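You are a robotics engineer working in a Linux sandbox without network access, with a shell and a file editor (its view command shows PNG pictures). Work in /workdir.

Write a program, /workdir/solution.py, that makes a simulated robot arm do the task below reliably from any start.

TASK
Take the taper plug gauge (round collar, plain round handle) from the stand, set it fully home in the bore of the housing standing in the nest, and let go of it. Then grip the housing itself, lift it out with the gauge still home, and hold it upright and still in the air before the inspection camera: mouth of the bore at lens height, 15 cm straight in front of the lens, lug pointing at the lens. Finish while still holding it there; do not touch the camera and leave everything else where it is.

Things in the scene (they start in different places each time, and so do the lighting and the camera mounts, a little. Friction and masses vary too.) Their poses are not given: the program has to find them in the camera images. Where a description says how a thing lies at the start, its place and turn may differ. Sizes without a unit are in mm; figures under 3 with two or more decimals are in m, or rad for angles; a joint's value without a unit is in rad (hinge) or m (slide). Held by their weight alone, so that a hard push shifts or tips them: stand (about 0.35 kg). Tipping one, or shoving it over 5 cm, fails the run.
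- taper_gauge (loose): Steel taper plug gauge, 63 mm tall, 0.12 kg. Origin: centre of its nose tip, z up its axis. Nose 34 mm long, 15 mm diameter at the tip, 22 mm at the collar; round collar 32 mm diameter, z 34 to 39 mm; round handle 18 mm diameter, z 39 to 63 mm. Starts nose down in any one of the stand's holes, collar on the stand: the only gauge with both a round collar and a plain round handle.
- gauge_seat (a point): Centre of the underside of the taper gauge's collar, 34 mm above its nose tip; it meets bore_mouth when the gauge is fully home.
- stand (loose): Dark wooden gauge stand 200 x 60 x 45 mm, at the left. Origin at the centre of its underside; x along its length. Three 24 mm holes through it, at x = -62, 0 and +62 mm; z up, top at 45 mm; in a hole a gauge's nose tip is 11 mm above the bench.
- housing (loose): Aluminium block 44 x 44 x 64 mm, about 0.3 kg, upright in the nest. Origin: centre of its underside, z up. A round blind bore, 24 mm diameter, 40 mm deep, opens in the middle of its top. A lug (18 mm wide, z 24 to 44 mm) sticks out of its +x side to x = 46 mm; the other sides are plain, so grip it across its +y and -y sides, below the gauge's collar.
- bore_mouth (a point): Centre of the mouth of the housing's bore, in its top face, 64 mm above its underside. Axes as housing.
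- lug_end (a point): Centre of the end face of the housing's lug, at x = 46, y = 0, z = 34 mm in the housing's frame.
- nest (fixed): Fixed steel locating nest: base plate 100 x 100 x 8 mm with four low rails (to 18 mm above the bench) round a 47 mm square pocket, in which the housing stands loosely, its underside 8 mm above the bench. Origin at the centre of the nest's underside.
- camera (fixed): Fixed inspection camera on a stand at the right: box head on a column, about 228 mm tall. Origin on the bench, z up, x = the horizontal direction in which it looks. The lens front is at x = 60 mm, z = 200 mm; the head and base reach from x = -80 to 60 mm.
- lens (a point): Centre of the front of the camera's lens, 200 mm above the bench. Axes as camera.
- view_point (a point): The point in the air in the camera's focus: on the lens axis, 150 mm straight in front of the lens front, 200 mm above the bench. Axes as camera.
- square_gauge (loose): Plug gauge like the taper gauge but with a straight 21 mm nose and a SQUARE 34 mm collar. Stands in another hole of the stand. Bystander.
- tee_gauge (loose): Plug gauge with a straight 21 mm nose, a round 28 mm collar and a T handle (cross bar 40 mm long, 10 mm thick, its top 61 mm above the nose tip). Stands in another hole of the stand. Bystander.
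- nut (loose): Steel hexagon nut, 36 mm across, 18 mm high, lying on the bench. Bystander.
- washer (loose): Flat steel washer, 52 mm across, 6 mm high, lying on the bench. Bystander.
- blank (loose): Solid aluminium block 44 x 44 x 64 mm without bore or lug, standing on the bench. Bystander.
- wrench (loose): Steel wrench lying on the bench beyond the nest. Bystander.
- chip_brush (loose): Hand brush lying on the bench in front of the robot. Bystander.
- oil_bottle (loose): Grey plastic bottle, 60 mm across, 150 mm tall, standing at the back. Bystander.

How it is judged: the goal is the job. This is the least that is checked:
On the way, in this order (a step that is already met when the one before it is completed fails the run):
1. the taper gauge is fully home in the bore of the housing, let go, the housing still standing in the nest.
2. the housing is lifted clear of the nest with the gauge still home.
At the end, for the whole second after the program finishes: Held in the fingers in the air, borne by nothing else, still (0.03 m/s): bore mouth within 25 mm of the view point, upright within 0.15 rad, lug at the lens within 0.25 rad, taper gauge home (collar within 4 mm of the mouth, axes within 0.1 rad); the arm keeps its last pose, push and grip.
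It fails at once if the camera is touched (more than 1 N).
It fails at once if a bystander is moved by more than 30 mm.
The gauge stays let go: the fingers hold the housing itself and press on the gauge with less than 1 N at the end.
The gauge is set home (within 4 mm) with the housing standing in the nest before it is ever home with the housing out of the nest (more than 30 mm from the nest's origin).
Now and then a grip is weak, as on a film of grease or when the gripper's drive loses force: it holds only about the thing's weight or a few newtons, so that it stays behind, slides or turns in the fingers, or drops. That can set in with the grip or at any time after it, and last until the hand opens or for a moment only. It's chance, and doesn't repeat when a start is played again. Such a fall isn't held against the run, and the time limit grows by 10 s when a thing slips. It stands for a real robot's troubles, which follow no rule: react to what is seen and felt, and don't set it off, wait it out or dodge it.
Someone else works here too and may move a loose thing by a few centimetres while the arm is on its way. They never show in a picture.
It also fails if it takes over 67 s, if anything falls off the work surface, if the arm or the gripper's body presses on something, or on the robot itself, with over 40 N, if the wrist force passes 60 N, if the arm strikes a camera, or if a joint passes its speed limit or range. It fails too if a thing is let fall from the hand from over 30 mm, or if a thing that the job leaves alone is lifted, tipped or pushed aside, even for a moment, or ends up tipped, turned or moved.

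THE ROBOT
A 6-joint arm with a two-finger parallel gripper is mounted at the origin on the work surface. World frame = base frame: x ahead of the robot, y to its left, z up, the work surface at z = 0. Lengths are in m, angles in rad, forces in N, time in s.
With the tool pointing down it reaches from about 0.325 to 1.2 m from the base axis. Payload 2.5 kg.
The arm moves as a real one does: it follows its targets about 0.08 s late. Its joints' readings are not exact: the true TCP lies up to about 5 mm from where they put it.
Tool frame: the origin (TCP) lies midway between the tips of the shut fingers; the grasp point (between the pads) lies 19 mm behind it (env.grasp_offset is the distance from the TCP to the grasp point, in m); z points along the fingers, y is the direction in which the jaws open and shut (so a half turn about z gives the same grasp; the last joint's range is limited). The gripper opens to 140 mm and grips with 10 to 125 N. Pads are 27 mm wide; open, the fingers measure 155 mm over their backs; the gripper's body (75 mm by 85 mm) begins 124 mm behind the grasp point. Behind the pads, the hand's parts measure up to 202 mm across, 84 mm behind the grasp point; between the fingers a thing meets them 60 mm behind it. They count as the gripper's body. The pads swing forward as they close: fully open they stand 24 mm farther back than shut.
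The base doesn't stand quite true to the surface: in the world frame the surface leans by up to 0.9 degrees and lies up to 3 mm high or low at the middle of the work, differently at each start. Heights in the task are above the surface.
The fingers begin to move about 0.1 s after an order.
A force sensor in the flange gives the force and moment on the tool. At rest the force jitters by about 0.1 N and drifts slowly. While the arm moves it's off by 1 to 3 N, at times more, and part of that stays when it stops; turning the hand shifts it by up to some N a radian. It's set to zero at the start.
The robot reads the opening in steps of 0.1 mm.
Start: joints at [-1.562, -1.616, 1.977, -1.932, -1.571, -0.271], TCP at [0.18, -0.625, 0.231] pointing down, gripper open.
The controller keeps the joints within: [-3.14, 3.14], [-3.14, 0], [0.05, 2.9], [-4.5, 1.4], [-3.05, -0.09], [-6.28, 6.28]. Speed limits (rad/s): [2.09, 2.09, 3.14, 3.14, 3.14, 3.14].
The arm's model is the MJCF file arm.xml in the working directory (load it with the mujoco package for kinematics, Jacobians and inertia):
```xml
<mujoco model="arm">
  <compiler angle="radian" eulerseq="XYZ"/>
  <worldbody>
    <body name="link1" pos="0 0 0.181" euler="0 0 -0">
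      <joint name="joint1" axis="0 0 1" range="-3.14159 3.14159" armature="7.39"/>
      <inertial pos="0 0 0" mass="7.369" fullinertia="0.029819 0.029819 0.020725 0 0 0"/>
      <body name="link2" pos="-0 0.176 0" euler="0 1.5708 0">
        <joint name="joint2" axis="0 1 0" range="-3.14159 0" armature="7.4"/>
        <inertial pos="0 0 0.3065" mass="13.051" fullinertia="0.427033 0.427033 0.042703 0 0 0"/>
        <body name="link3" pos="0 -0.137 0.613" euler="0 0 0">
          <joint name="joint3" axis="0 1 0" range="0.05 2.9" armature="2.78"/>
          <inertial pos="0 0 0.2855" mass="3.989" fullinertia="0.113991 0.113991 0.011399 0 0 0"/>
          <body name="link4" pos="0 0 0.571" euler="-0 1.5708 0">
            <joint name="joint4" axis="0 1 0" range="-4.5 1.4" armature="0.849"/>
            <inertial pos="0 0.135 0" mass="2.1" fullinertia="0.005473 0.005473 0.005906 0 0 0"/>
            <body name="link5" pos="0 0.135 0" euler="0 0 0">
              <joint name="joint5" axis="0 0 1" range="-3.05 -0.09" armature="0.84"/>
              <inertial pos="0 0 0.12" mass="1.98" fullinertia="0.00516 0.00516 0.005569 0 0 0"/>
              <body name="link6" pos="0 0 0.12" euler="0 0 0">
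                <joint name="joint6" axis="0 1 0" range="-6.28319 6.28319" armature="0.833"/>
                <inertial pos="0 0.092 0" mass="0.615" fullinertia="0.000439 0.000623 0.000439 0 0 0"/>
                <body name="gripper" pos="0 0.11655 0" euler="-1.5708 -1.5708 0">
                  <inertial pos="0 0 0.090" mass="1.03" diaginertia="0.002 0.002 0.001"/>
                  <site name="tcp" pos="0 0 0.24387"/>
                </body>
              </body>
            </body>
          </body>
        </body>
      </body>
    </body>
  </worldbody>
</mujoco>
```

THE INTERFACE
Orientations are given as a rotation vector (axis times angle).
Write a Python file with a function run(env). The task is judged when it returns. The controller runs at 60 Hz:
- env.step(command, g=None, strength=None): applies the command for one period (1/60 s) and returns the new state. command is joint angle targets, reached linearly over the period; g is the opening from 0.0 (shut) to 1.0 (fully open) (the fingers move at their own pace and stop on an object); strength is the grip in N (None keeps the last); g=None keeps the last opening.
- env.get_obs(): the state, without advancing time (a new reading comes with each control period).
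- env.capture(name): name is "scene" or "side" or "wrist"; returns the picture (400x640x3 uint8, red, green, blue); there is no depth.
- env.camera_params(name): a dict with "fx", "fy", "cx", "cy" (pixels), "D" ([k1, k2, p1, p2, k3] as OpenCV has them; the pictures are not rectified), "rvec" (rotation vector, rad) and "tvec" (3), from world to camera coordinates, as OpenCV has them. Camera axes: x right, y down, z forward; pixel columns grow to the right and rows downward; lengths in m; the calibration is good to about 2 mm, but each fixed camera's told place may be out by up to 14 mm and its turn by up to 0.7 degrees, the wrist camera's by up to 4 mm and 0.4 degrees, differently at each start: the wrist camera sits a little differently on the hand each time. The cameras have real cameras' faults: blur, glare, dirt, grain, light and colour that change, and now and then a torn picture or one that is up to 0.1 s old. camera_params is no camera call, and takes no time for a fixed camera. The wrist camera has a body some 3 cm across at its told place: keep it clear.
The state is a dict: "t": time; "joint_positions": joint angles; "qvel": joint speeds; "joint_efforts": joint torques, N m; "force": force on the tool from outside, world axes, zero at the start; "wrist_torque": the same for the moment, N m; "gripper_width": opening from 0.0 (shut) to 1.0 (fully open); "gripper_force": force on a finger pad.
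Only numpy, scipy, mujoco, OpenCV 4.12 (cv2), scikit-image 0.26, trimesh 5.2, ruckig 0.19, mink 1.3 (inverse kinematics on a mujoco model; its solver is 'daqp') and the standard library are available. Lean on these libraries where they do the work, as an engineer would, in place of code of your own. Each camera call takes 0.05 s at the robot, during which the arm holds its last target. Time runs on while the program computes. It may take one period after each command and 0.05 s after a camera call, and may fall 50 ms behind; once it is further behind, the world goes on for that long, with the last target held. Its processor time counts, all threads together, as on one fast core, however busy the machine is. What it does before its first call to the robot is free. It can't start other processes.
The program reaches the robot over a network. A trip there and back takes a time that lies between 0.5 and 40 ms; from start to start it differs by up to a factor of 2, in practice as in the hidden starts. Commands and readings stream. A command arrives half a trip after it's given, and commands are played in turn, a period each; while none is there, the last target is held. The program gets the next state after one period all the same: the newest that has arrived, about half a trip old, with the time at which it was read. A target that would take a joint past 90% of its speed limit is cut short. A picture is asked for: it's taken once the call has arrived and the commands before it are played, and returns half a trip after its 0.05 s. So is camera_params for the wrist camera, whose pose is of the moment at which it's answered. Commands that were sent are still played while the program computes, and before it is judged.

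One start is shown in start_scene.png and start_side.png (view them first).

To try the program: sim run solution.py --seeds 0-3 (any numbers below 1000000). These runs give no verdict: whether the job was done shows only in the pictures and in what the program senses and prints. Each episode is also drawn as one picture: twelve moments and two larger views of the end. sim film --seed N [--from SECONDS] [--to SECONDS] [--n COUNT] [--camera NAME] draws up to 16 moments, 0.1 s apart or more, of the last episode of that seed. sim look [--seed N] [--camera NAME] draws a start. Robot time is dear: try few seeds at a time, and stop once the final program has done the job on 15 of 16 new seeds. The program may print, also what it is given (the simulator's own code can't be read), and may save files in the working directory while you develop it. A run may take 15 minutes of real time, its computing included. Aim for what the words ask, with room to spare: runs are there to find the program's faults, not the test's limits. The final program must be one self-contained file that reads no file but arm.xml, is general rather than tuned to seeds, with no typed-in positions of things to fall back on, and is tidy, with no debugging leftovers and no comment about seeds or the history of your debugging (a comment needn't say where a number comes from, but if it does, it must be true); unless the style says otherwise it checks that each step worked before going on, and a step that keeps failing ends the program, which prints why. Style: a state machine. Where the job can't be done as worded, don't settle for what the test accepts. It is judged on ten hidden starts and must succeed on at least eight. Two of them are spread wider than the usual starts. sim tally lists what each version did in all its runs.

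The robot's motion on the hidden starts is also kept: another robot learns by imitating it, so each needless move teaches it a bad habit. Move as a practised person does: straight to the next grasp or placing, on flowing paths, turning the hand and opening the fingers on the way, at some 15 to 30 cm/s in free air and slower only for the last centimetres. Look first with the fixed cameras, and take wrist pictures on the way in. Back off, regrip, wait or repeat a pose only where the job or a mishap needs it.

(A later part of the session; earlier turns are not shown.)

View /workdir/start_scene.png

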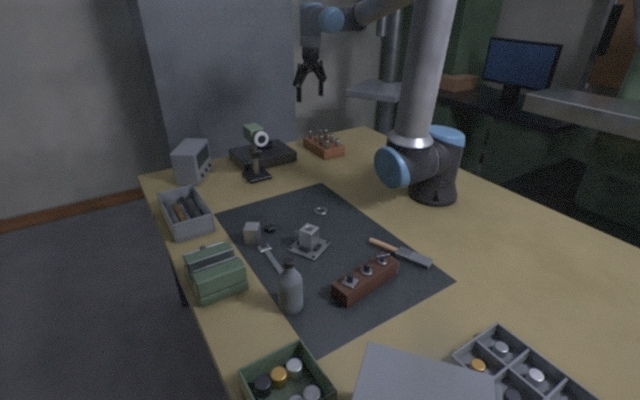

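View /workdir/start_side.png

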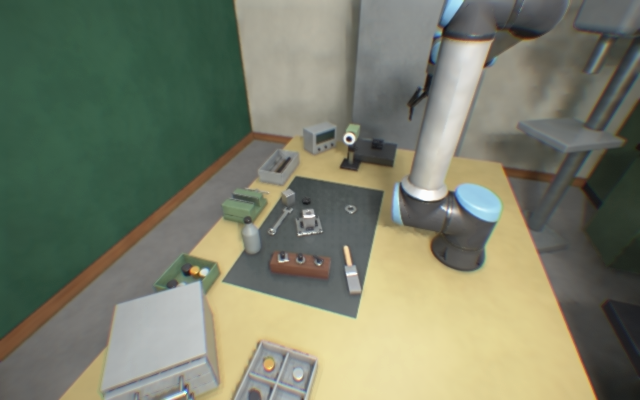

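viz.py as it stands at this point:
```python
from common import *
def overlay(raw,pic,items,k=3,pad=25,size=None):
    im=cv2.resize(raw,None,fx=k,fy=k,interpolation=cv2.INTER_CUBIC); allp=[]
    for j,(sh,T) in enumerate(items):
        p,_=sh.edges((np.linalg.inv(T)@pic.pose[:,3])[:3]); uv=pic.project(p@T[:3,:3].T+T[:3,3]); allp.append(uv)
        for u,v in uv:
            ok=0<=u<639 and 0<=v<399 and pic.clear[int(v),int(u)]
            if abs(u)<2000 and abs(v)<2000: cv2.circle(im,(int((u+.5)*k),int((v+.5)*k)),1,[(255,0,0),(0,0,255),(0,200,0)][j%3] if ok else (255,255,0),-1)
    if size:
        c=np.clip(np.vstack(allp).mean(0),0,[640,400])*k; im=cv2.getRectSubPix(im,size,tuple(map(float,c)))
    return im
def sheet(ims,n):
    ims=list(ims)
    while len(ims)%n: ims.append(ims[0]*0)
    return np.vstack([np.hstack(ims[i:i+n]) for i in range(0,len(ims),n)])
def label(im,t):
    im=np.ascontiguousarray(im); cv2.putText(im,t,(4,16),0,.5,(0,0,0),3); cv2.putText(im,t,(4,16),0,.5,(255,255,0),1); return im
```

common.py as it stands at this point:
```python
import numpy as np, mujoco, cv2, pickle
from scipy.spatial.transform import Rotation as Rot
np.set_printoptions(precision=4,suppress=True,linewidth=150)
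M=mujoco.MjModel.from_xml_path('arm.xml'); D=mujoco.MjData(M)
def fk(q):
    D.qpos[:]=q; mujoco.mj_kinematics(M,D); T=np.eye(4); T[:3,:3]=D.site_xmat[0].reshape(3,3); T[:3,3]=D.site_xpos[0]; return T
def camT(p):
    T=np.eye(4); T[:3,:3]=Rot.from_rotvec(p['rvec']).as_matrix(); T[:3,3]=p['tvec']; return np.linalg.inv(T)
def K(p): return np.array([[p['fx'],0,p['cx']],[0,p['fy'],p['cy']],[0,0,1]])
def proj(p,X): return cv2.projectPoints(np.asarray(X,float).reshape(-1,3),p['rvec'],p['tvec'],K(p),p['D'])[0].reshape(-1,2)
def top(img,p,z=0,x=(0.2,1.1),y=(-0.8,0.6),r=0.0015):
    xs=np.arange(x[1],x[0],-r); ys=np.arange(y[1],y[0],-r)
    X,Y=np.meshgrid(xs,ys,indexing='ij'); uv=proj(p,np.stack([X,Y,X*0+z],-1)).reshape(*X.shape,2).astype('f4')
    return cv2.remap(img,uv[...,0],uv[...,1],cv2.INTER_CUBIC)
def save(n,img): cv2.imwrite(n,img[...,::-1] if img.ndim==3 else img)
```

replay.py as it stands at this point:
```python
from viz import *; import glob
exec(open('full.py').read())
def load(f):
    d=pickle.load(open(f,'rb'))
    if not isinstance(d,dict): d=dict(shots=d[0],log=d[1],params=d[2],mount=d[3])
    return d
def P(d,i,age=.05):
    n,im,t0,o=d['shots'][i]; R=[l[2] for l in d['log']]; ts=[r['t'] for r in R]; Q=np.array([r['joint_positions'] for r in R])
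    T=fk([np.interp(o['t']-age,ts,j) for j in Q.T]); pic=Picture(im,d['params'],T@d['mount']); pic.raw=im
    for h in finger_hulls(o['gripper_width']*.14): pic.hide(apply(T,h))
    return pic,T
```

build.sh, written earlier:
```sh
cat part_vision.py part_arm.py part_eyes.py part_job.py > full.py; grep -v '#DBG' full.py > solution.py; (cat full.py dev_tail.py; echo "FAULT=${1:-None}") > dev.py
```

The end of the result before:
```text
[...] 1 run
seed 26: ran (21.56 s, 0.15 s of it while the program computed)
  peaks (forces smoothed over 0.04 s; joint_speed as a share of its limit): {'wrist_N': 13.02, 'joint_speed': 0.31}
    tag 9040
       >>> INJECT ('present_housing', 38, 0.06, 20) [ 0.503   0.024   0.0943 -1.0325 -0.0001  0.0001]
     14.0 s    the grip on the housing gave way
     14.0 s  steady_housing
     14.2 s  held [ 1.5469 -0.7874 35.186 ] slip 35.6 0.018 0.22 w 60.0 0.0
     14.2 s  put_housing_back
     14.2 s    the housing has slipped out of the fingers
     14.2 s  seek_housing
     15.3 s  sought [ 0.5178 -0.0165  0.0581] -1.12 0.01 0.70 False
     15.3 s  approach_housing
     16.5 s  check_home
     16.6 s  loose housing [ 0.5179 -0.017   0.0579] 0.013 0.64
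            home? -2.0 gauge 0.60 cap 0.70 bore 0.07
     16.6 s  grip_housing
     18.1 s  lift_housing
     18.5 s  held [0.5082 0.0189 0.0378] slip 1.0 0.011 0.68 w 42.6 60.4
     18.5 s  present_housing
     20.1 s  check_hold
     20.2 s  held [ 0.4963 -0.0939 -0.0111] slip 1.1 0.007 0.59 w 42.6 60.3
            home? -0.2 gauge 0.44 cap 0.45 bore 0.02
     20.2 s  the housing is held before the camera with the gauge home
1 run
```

```bash
cd /workdir; sh build.sh; grep -n -i -E 'dbg|seed|pickle' solution.py; awk 'length>120' solution.py; python - <<'E'
import ast,re,collections
src=open('solution.py').read(); c=collections.Counter(re.findall(r'[A-Za-z_]\w*',src))
for n in ast.walk(ast.parse(src)):
    nm=n.name if isinstance(n,(ast.FunctionDef,ast.ClassDef)) else n.id if isinstance(n,ast.Name) and isinstance(n.ctx,ast.Store) else None
    if nm and c[nm]<2: print('unused',nm)
E
wc -l solution.py; sim run solution.py --seeds 100-107 | grep -v -E '^ +[0-9.]+ s  [a-z_]+$|printed'
```

```text
1210 solution.py
seed 100: ran (16.21 s)
  peaks (forces smoothed over 0.04 s; joint_speed as a share of its limit): {'wrist_N': 12.44, 'joint_speed': 0.26}
     14.9 s  the housing is held before the camera with the gauge home
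seed 101: ran (16.0 s)
  peaks (forces smoothed over 0.04 s; joint_speed as a share of its limit): {'wrist_N': 13.0, 'joint_speed': 0.3}
     14.7 s  the housing is held before the camera with the gauge home
seed 102: ran (16.19 s)
  peaks (forces smoothed over 0.04 s; joint_speed as a share of its limit): {'wrist_N': 11.92, 'joint_speed': 0.27}
     14.9 s  the housing is held before the camera with the gauge home
seed 103: ran (16.6 s)
  peaks (forces smoothed over 0.04 s; joint_speed as a share of its limit): {'wrist_N': 12.37, 'joint_speed': 0.33}
     15.3 s  the housing is held before the camera with the gauge home
seed 104: ran (16.22 s)
  peaks (forces smoothed over 0.04 s; joint_speed as a share of its limit): {'wrist_N': 12.03, 'joint_speed': 0.25}
     14.9 s  the housing is held before the camera with the gauge home
seed 105: ran (17.58 s)
  peaks (forces smoothed over 0.04 s; joint_speed as a share of its limit): {'wrist_N': 19.23, 'joint_speed': 0.27}
      8.3 s    the grip on the gauge gave way
     16.3 s  the housing is held before the camera with the gauge home
seed 106: ran (15.57 s)
  peaks (forces smoothed over 0.04 s; joint_speed as a share of its limit): {'wrist_N': 15.16, 'joint_speed': 0.32}
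     14.2 s  the housing is held before the camera with the gauge home
seed 107: ran (16.54 s)
  peaks (forces smoothed over 0.04 s; joint_speed as a share of its limit): {'wrist_N': 13.66, 'joint_speed': 0.31}
     15.2 s  the housing is held before the camera with the gauge home
seed 100 drawn, picture: /workdir/pics/film_50_100.png
seed 101 drawn, picture: /workdir/pics/film_50_101.png
seed 102 drawn, picture: /workdir/pics/film_50_102.png
seed 103 drawn, picture: /workdir/pics/film_50_103.png
seed 104 drawn, picture: /workdir/pics/film_50_104.png
seed 105 drawn, picture: /workdir/pics/film_50_105.png
seed 106 drawn, picture: /workdir/pics/film_50_106.png
seed 107 drawn, picture: /workdir/pics/film_50_107.png
8 run
```

```bash
cd /workdir; sim run solution.py --seeds 108-115 | grep -v -E '^ +[0-9.]+ s  [a-z_]+$|printed|drawn'; python - <<'E'
from viz import *; import glob
for name,r in (('a',range(100,108)),('b',range(108,116))):
    ims=[]
    for s in r:
        im=cv2.imread(glob.glob(f'pics/film_*_{s}.png')[0])[...,::-1]
        w=im[675:1125,130:490]; sd=cv2.resize(im[745:1045,740:1100][:, :],(540,450),interpolation=cv2.INTER_CUBIC)
        ims.append(label(np.hstack([w,sd]),str(s)))
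    save(f't{name}.png',sheet(ims,2))
E
```

View /workdir/ta.png

View /workdir/tb.png

```text
seed 108: ran (16.35 s)
  peaks (forces smoothed over 0.04 s; joint_speed as a share of its limit): {'wrist_N': 12.92, 'joint_speed': 0.29}
     15.0 s  the housing is held before the camera with the gauge home
seed 109: ran (16.65 s)
  peaks (forces smoothed over 0.04 s; joint_speed as a share of its limit): {'wrist_N': 14.2, 'joint_speed': 0.32}
     15.3 s  the housing is held before the camera with the gauge home
seed 110: ran (16.07 s)
  peaks (forces smoothed over 0.04 s; joint_speed as a share of its limit): {'wrist_N': 12.14, 'joint_speed': 0.26}
     14.8 s  the housing is held before the camera with the gauge home
seed 111: ran (18.14 s)
  peaks (forces smoothed over 0.04 s; joint_speed as a share of its limit): {'wrist_N': 9.51, 'joint_speed': 0.32}
      8.5 s    the grip on the gauge gave way
     16.8 s  the housing is held before the camera with the gauge home
seed 112: ran (15.94 s)
  peaks (forces smoothed over 0.04 s; joint_speed as a share of its limit): {'wrist_N': 9.9, 'joint_speed': 0.23}
     14.6 s  the housing is held before the camera with the gauge home
seed 113: ran (15.82 s)
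  peaks (forces smoothed over 0.04 s; joint_speed as a share of its limit): {'wrist_N': 10.84, 'joint_speed': 0.25}
     14.5 s  the housing is held before the camera with the gauge home
seed 114: ran (16.05 s)
  peaks (forces smoothed over 0.04 s; joint_speed as a share of its limit): {'wrist_N': 12.61, 'joint_speed': 0.27}
     14.7 s  the housing is held before the camera with the gauge home
seed 115: ran (17.12 s)
  peaks (forces smoothed over 0.04 s; joint_speed as a share of its limit): {'wrist_N': 12.83, 'joint_speed': 0.36}
     15.8 s  the housing is held before the camera with the gauge home
8 run
```

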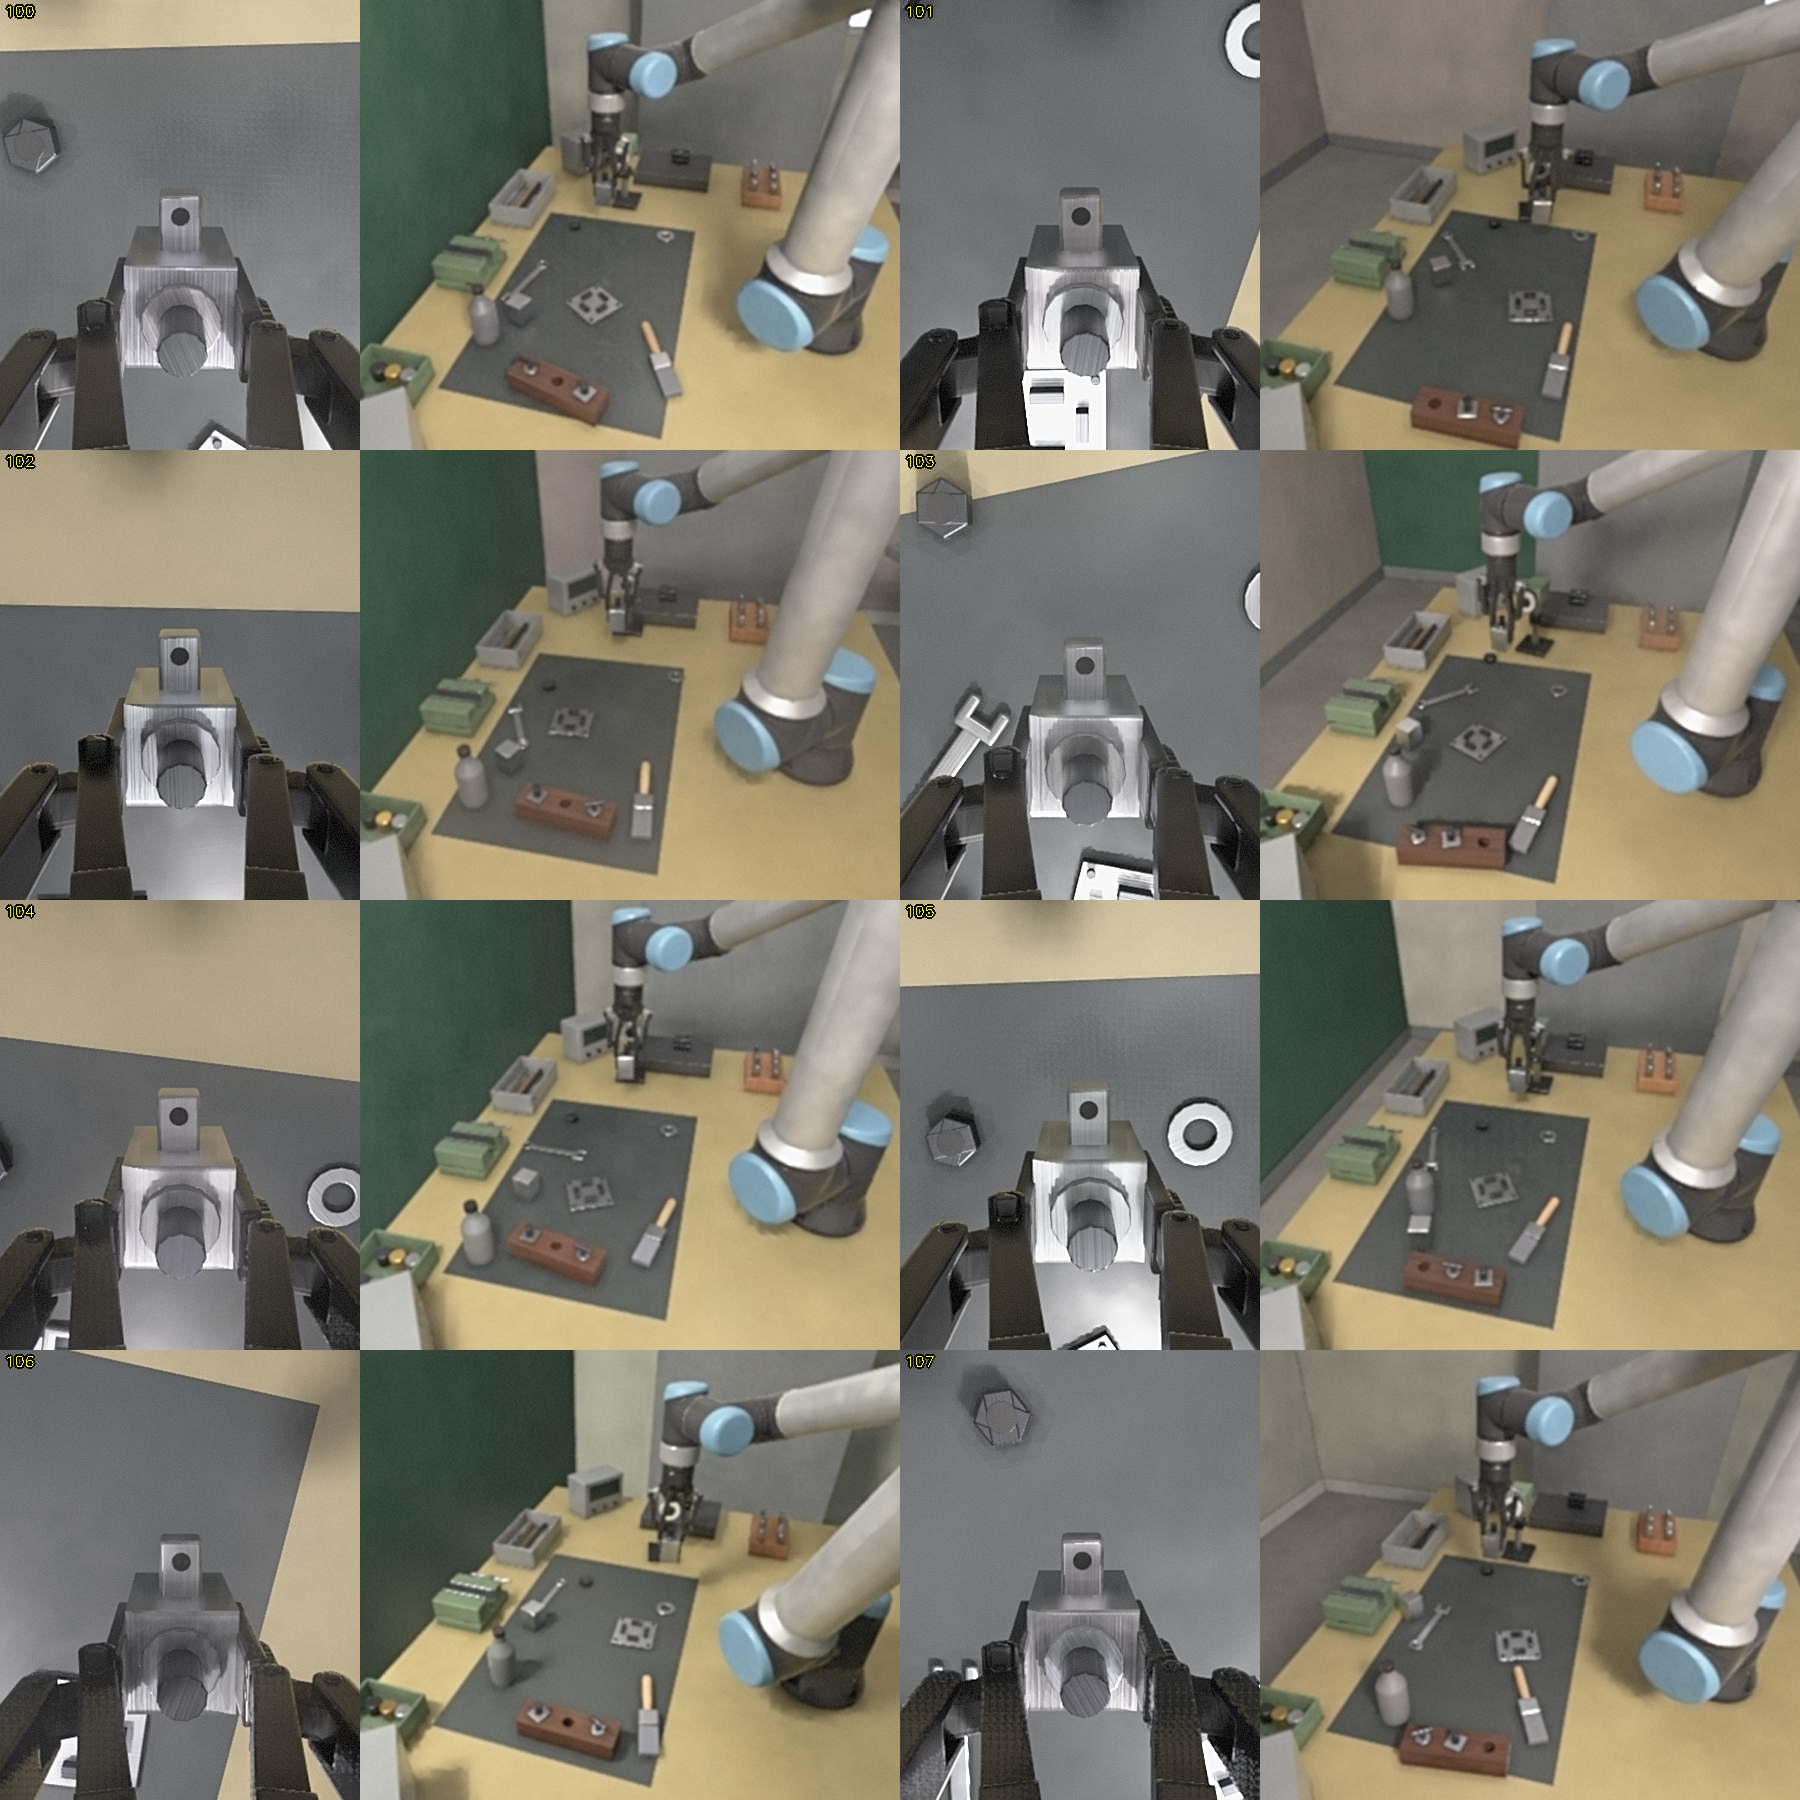

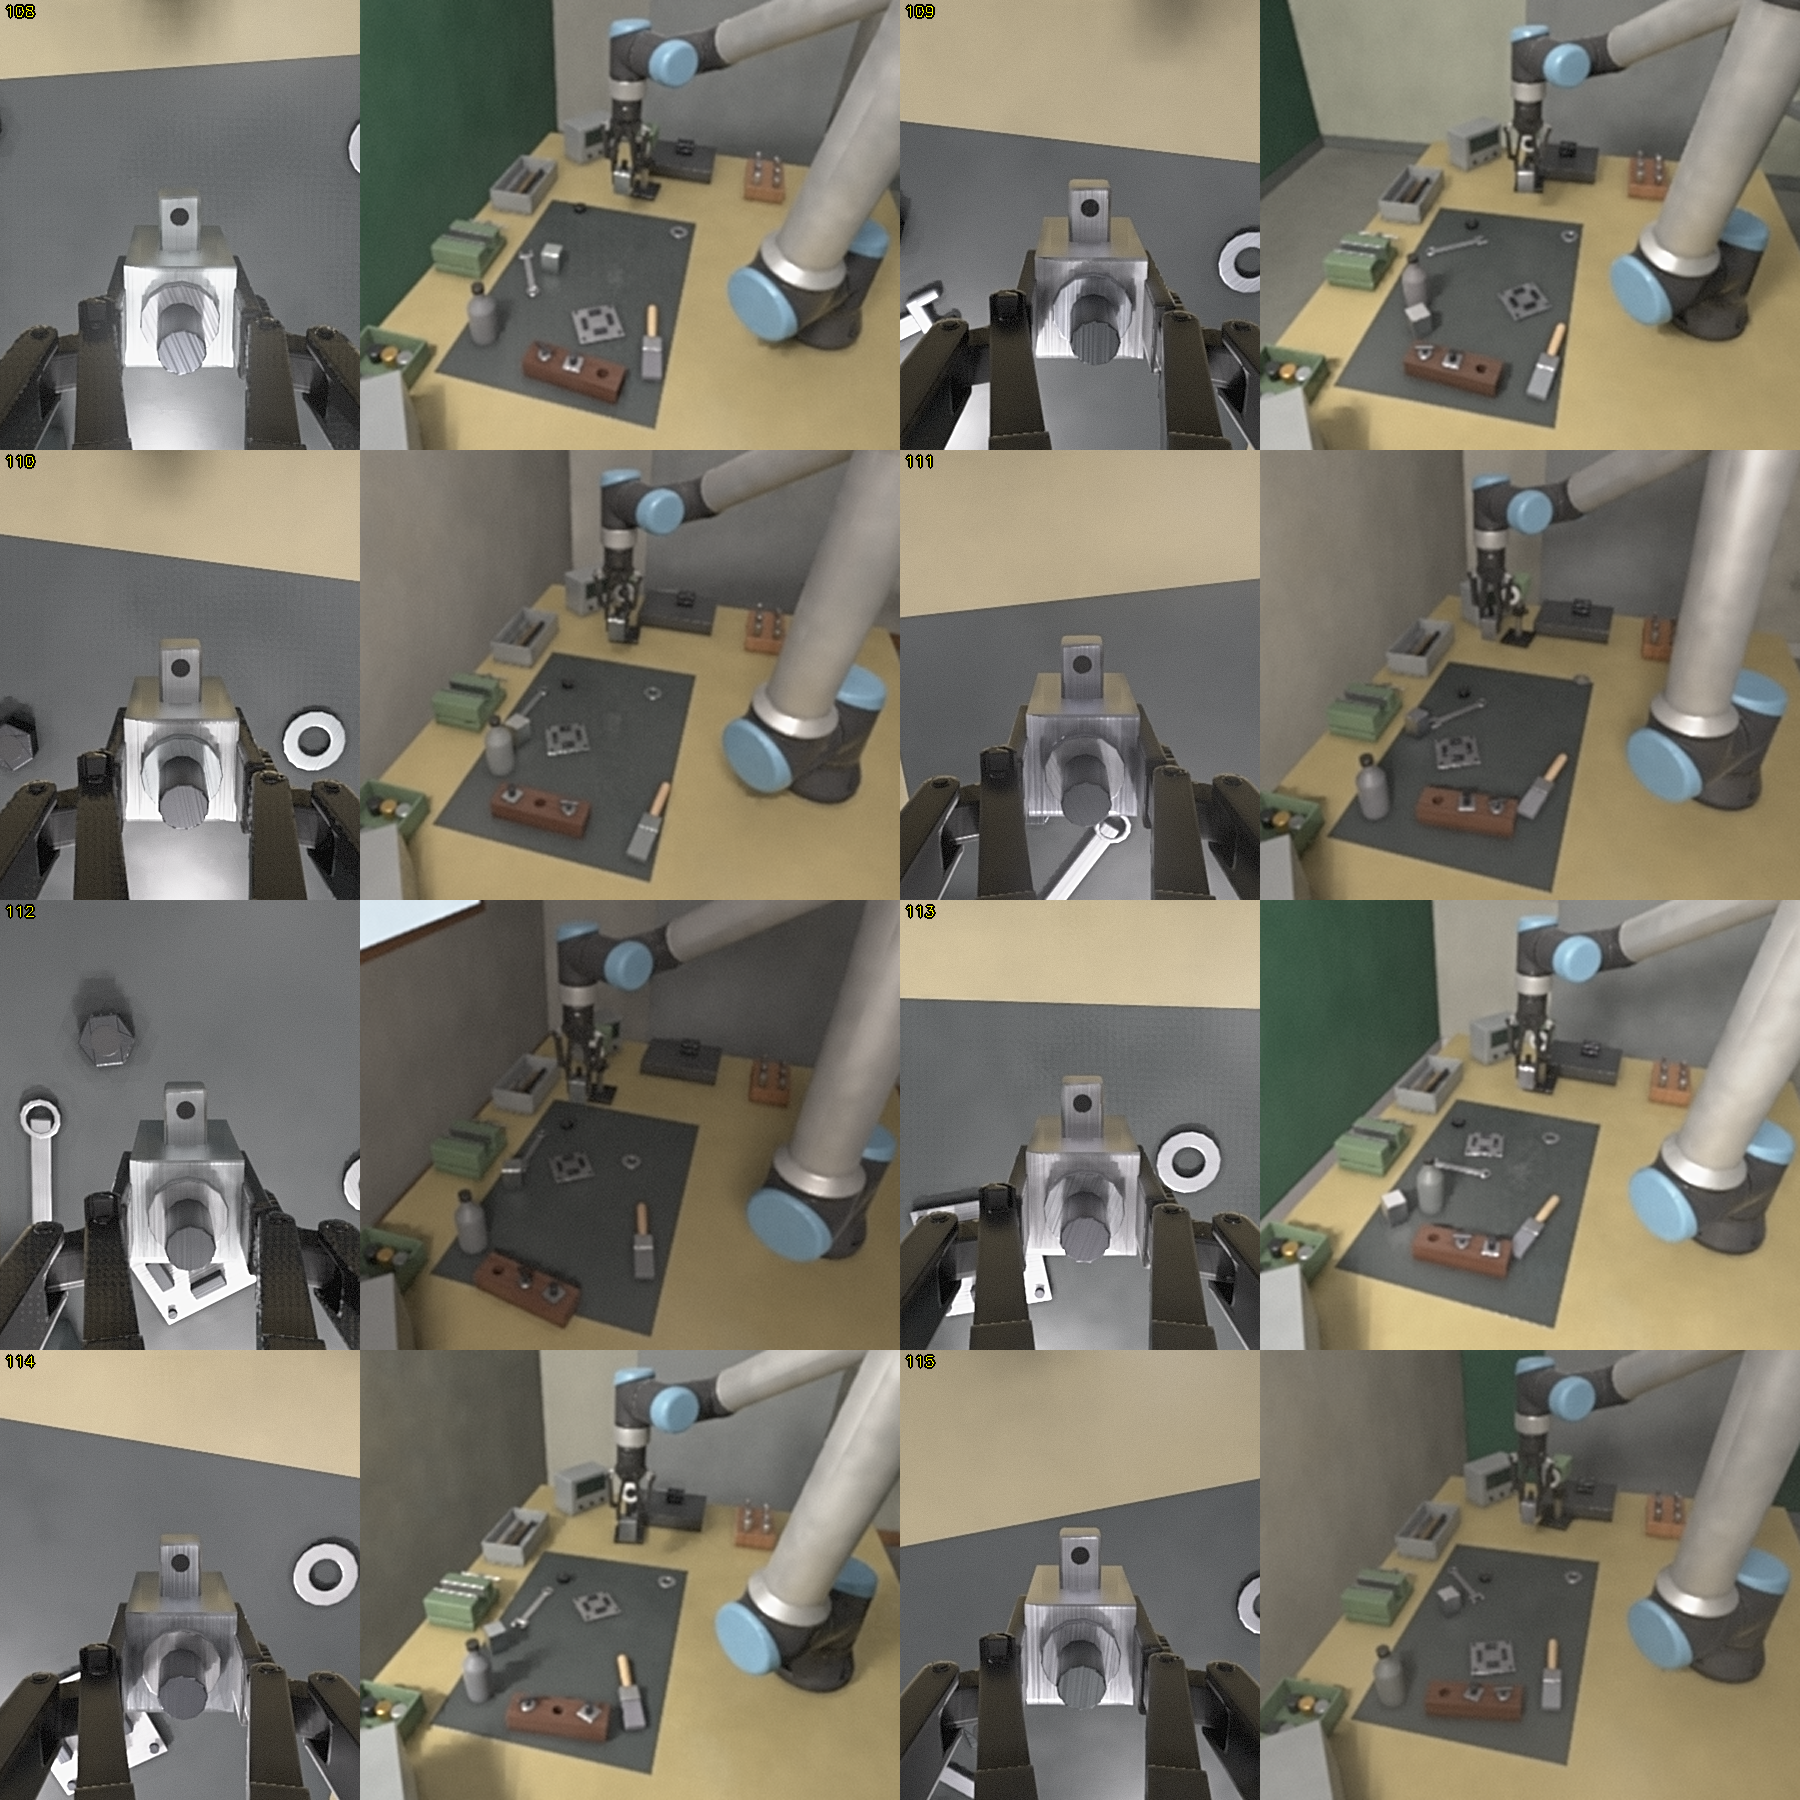

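```bash
cd /workdir; python - <<'E'
from common import *
H=cv2.getPerspectiveTransform(np.float32([(1440,1102),(1599,1125),(1547,1325),(1336,1266)]),np.float32([(.755,-.315),(.305,-.315),(.305,.365),(.755,.365)]))
b,n,g=cv2.perspectiveTransform(np.float32([[(1431,1205),(1484,1144),(1437,1252)]]),H)[0]; d=(n-g)/np.linalg.norm(n-g); r=b-g; print(b,n,g,'bottle axis to carry line',abs(d[0]*r[1]-d[1]*r[0]))
E
sim film --seed 113 --from 8.0 --to 10.2 --n 9 --camera wrist
python - <<'E'
from replay import *
ims=[]
for f in sorted(glob.glob('data/r_*')):
    d=load(f); p=d['fixed']['side']; im=top(d['shots'][1][1],p,0,(.3,.85),(-.35,.5),.0028)
    im=np.clip(im*(110/im.mean()),0,255).astype('u1'); ims.append(im)
save('t.png',sheet(ims,6))
E
```

View /workdir/t.png

View /workdir/pics/part_0_113.png

```text
[0.6255 0.1188] [ 0.5732 -0.1491] [0.5615 0.2565] bottle axis to carry line 0.05999176
picture: /workdir/pics/part_1_113.png
```

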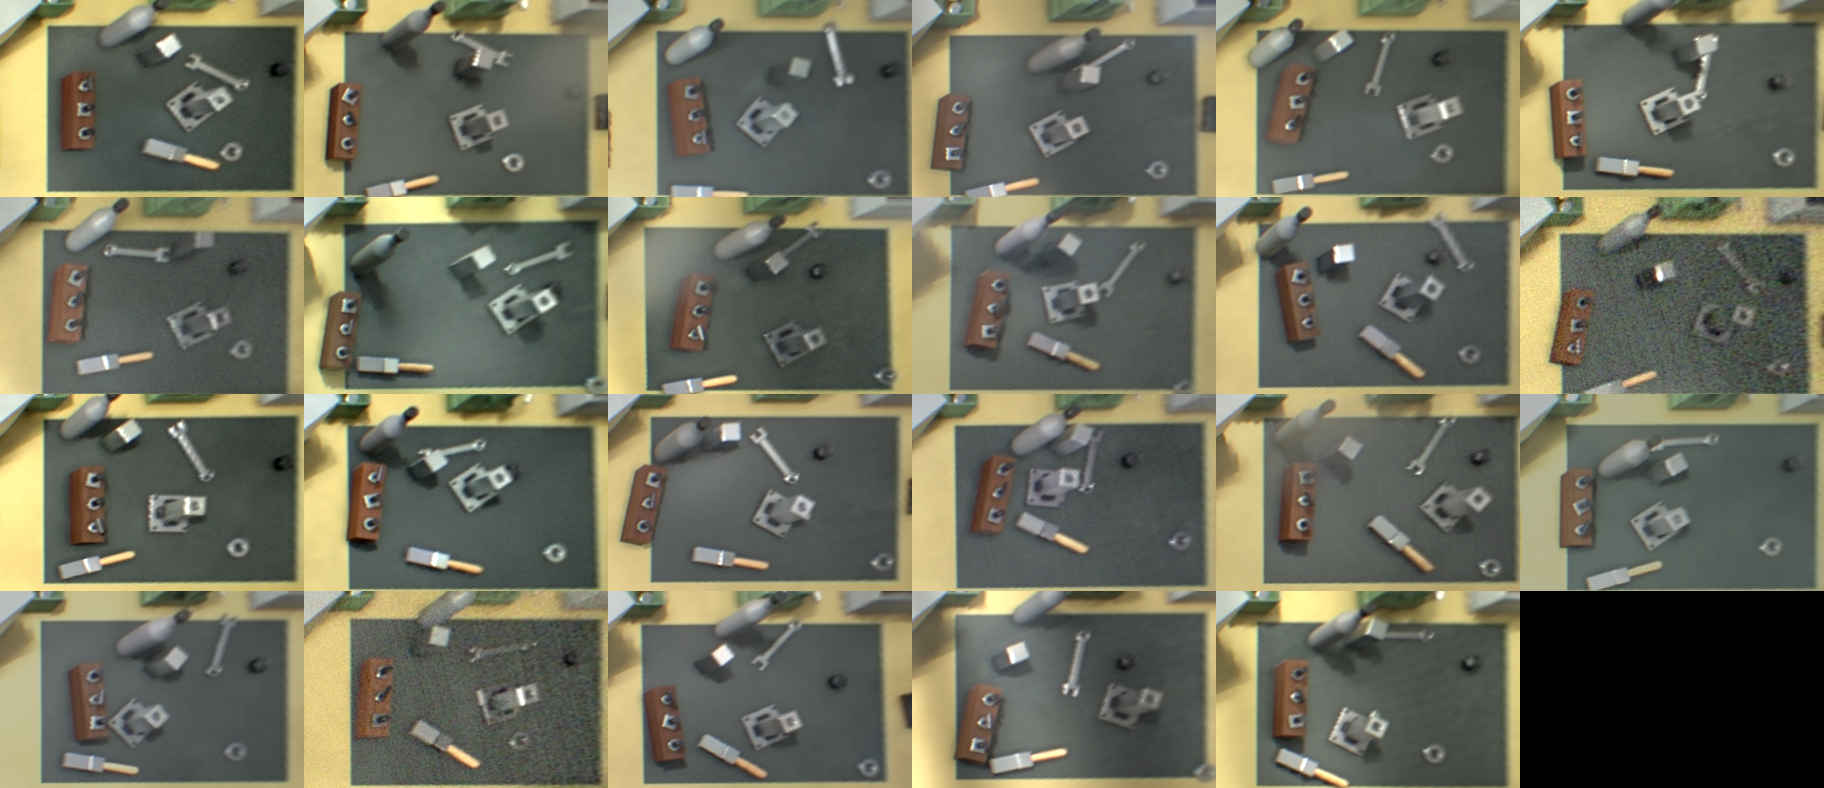

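```text
The path /workdir/pics/part_0_113.png does not exist. Please provide a valid path.
```

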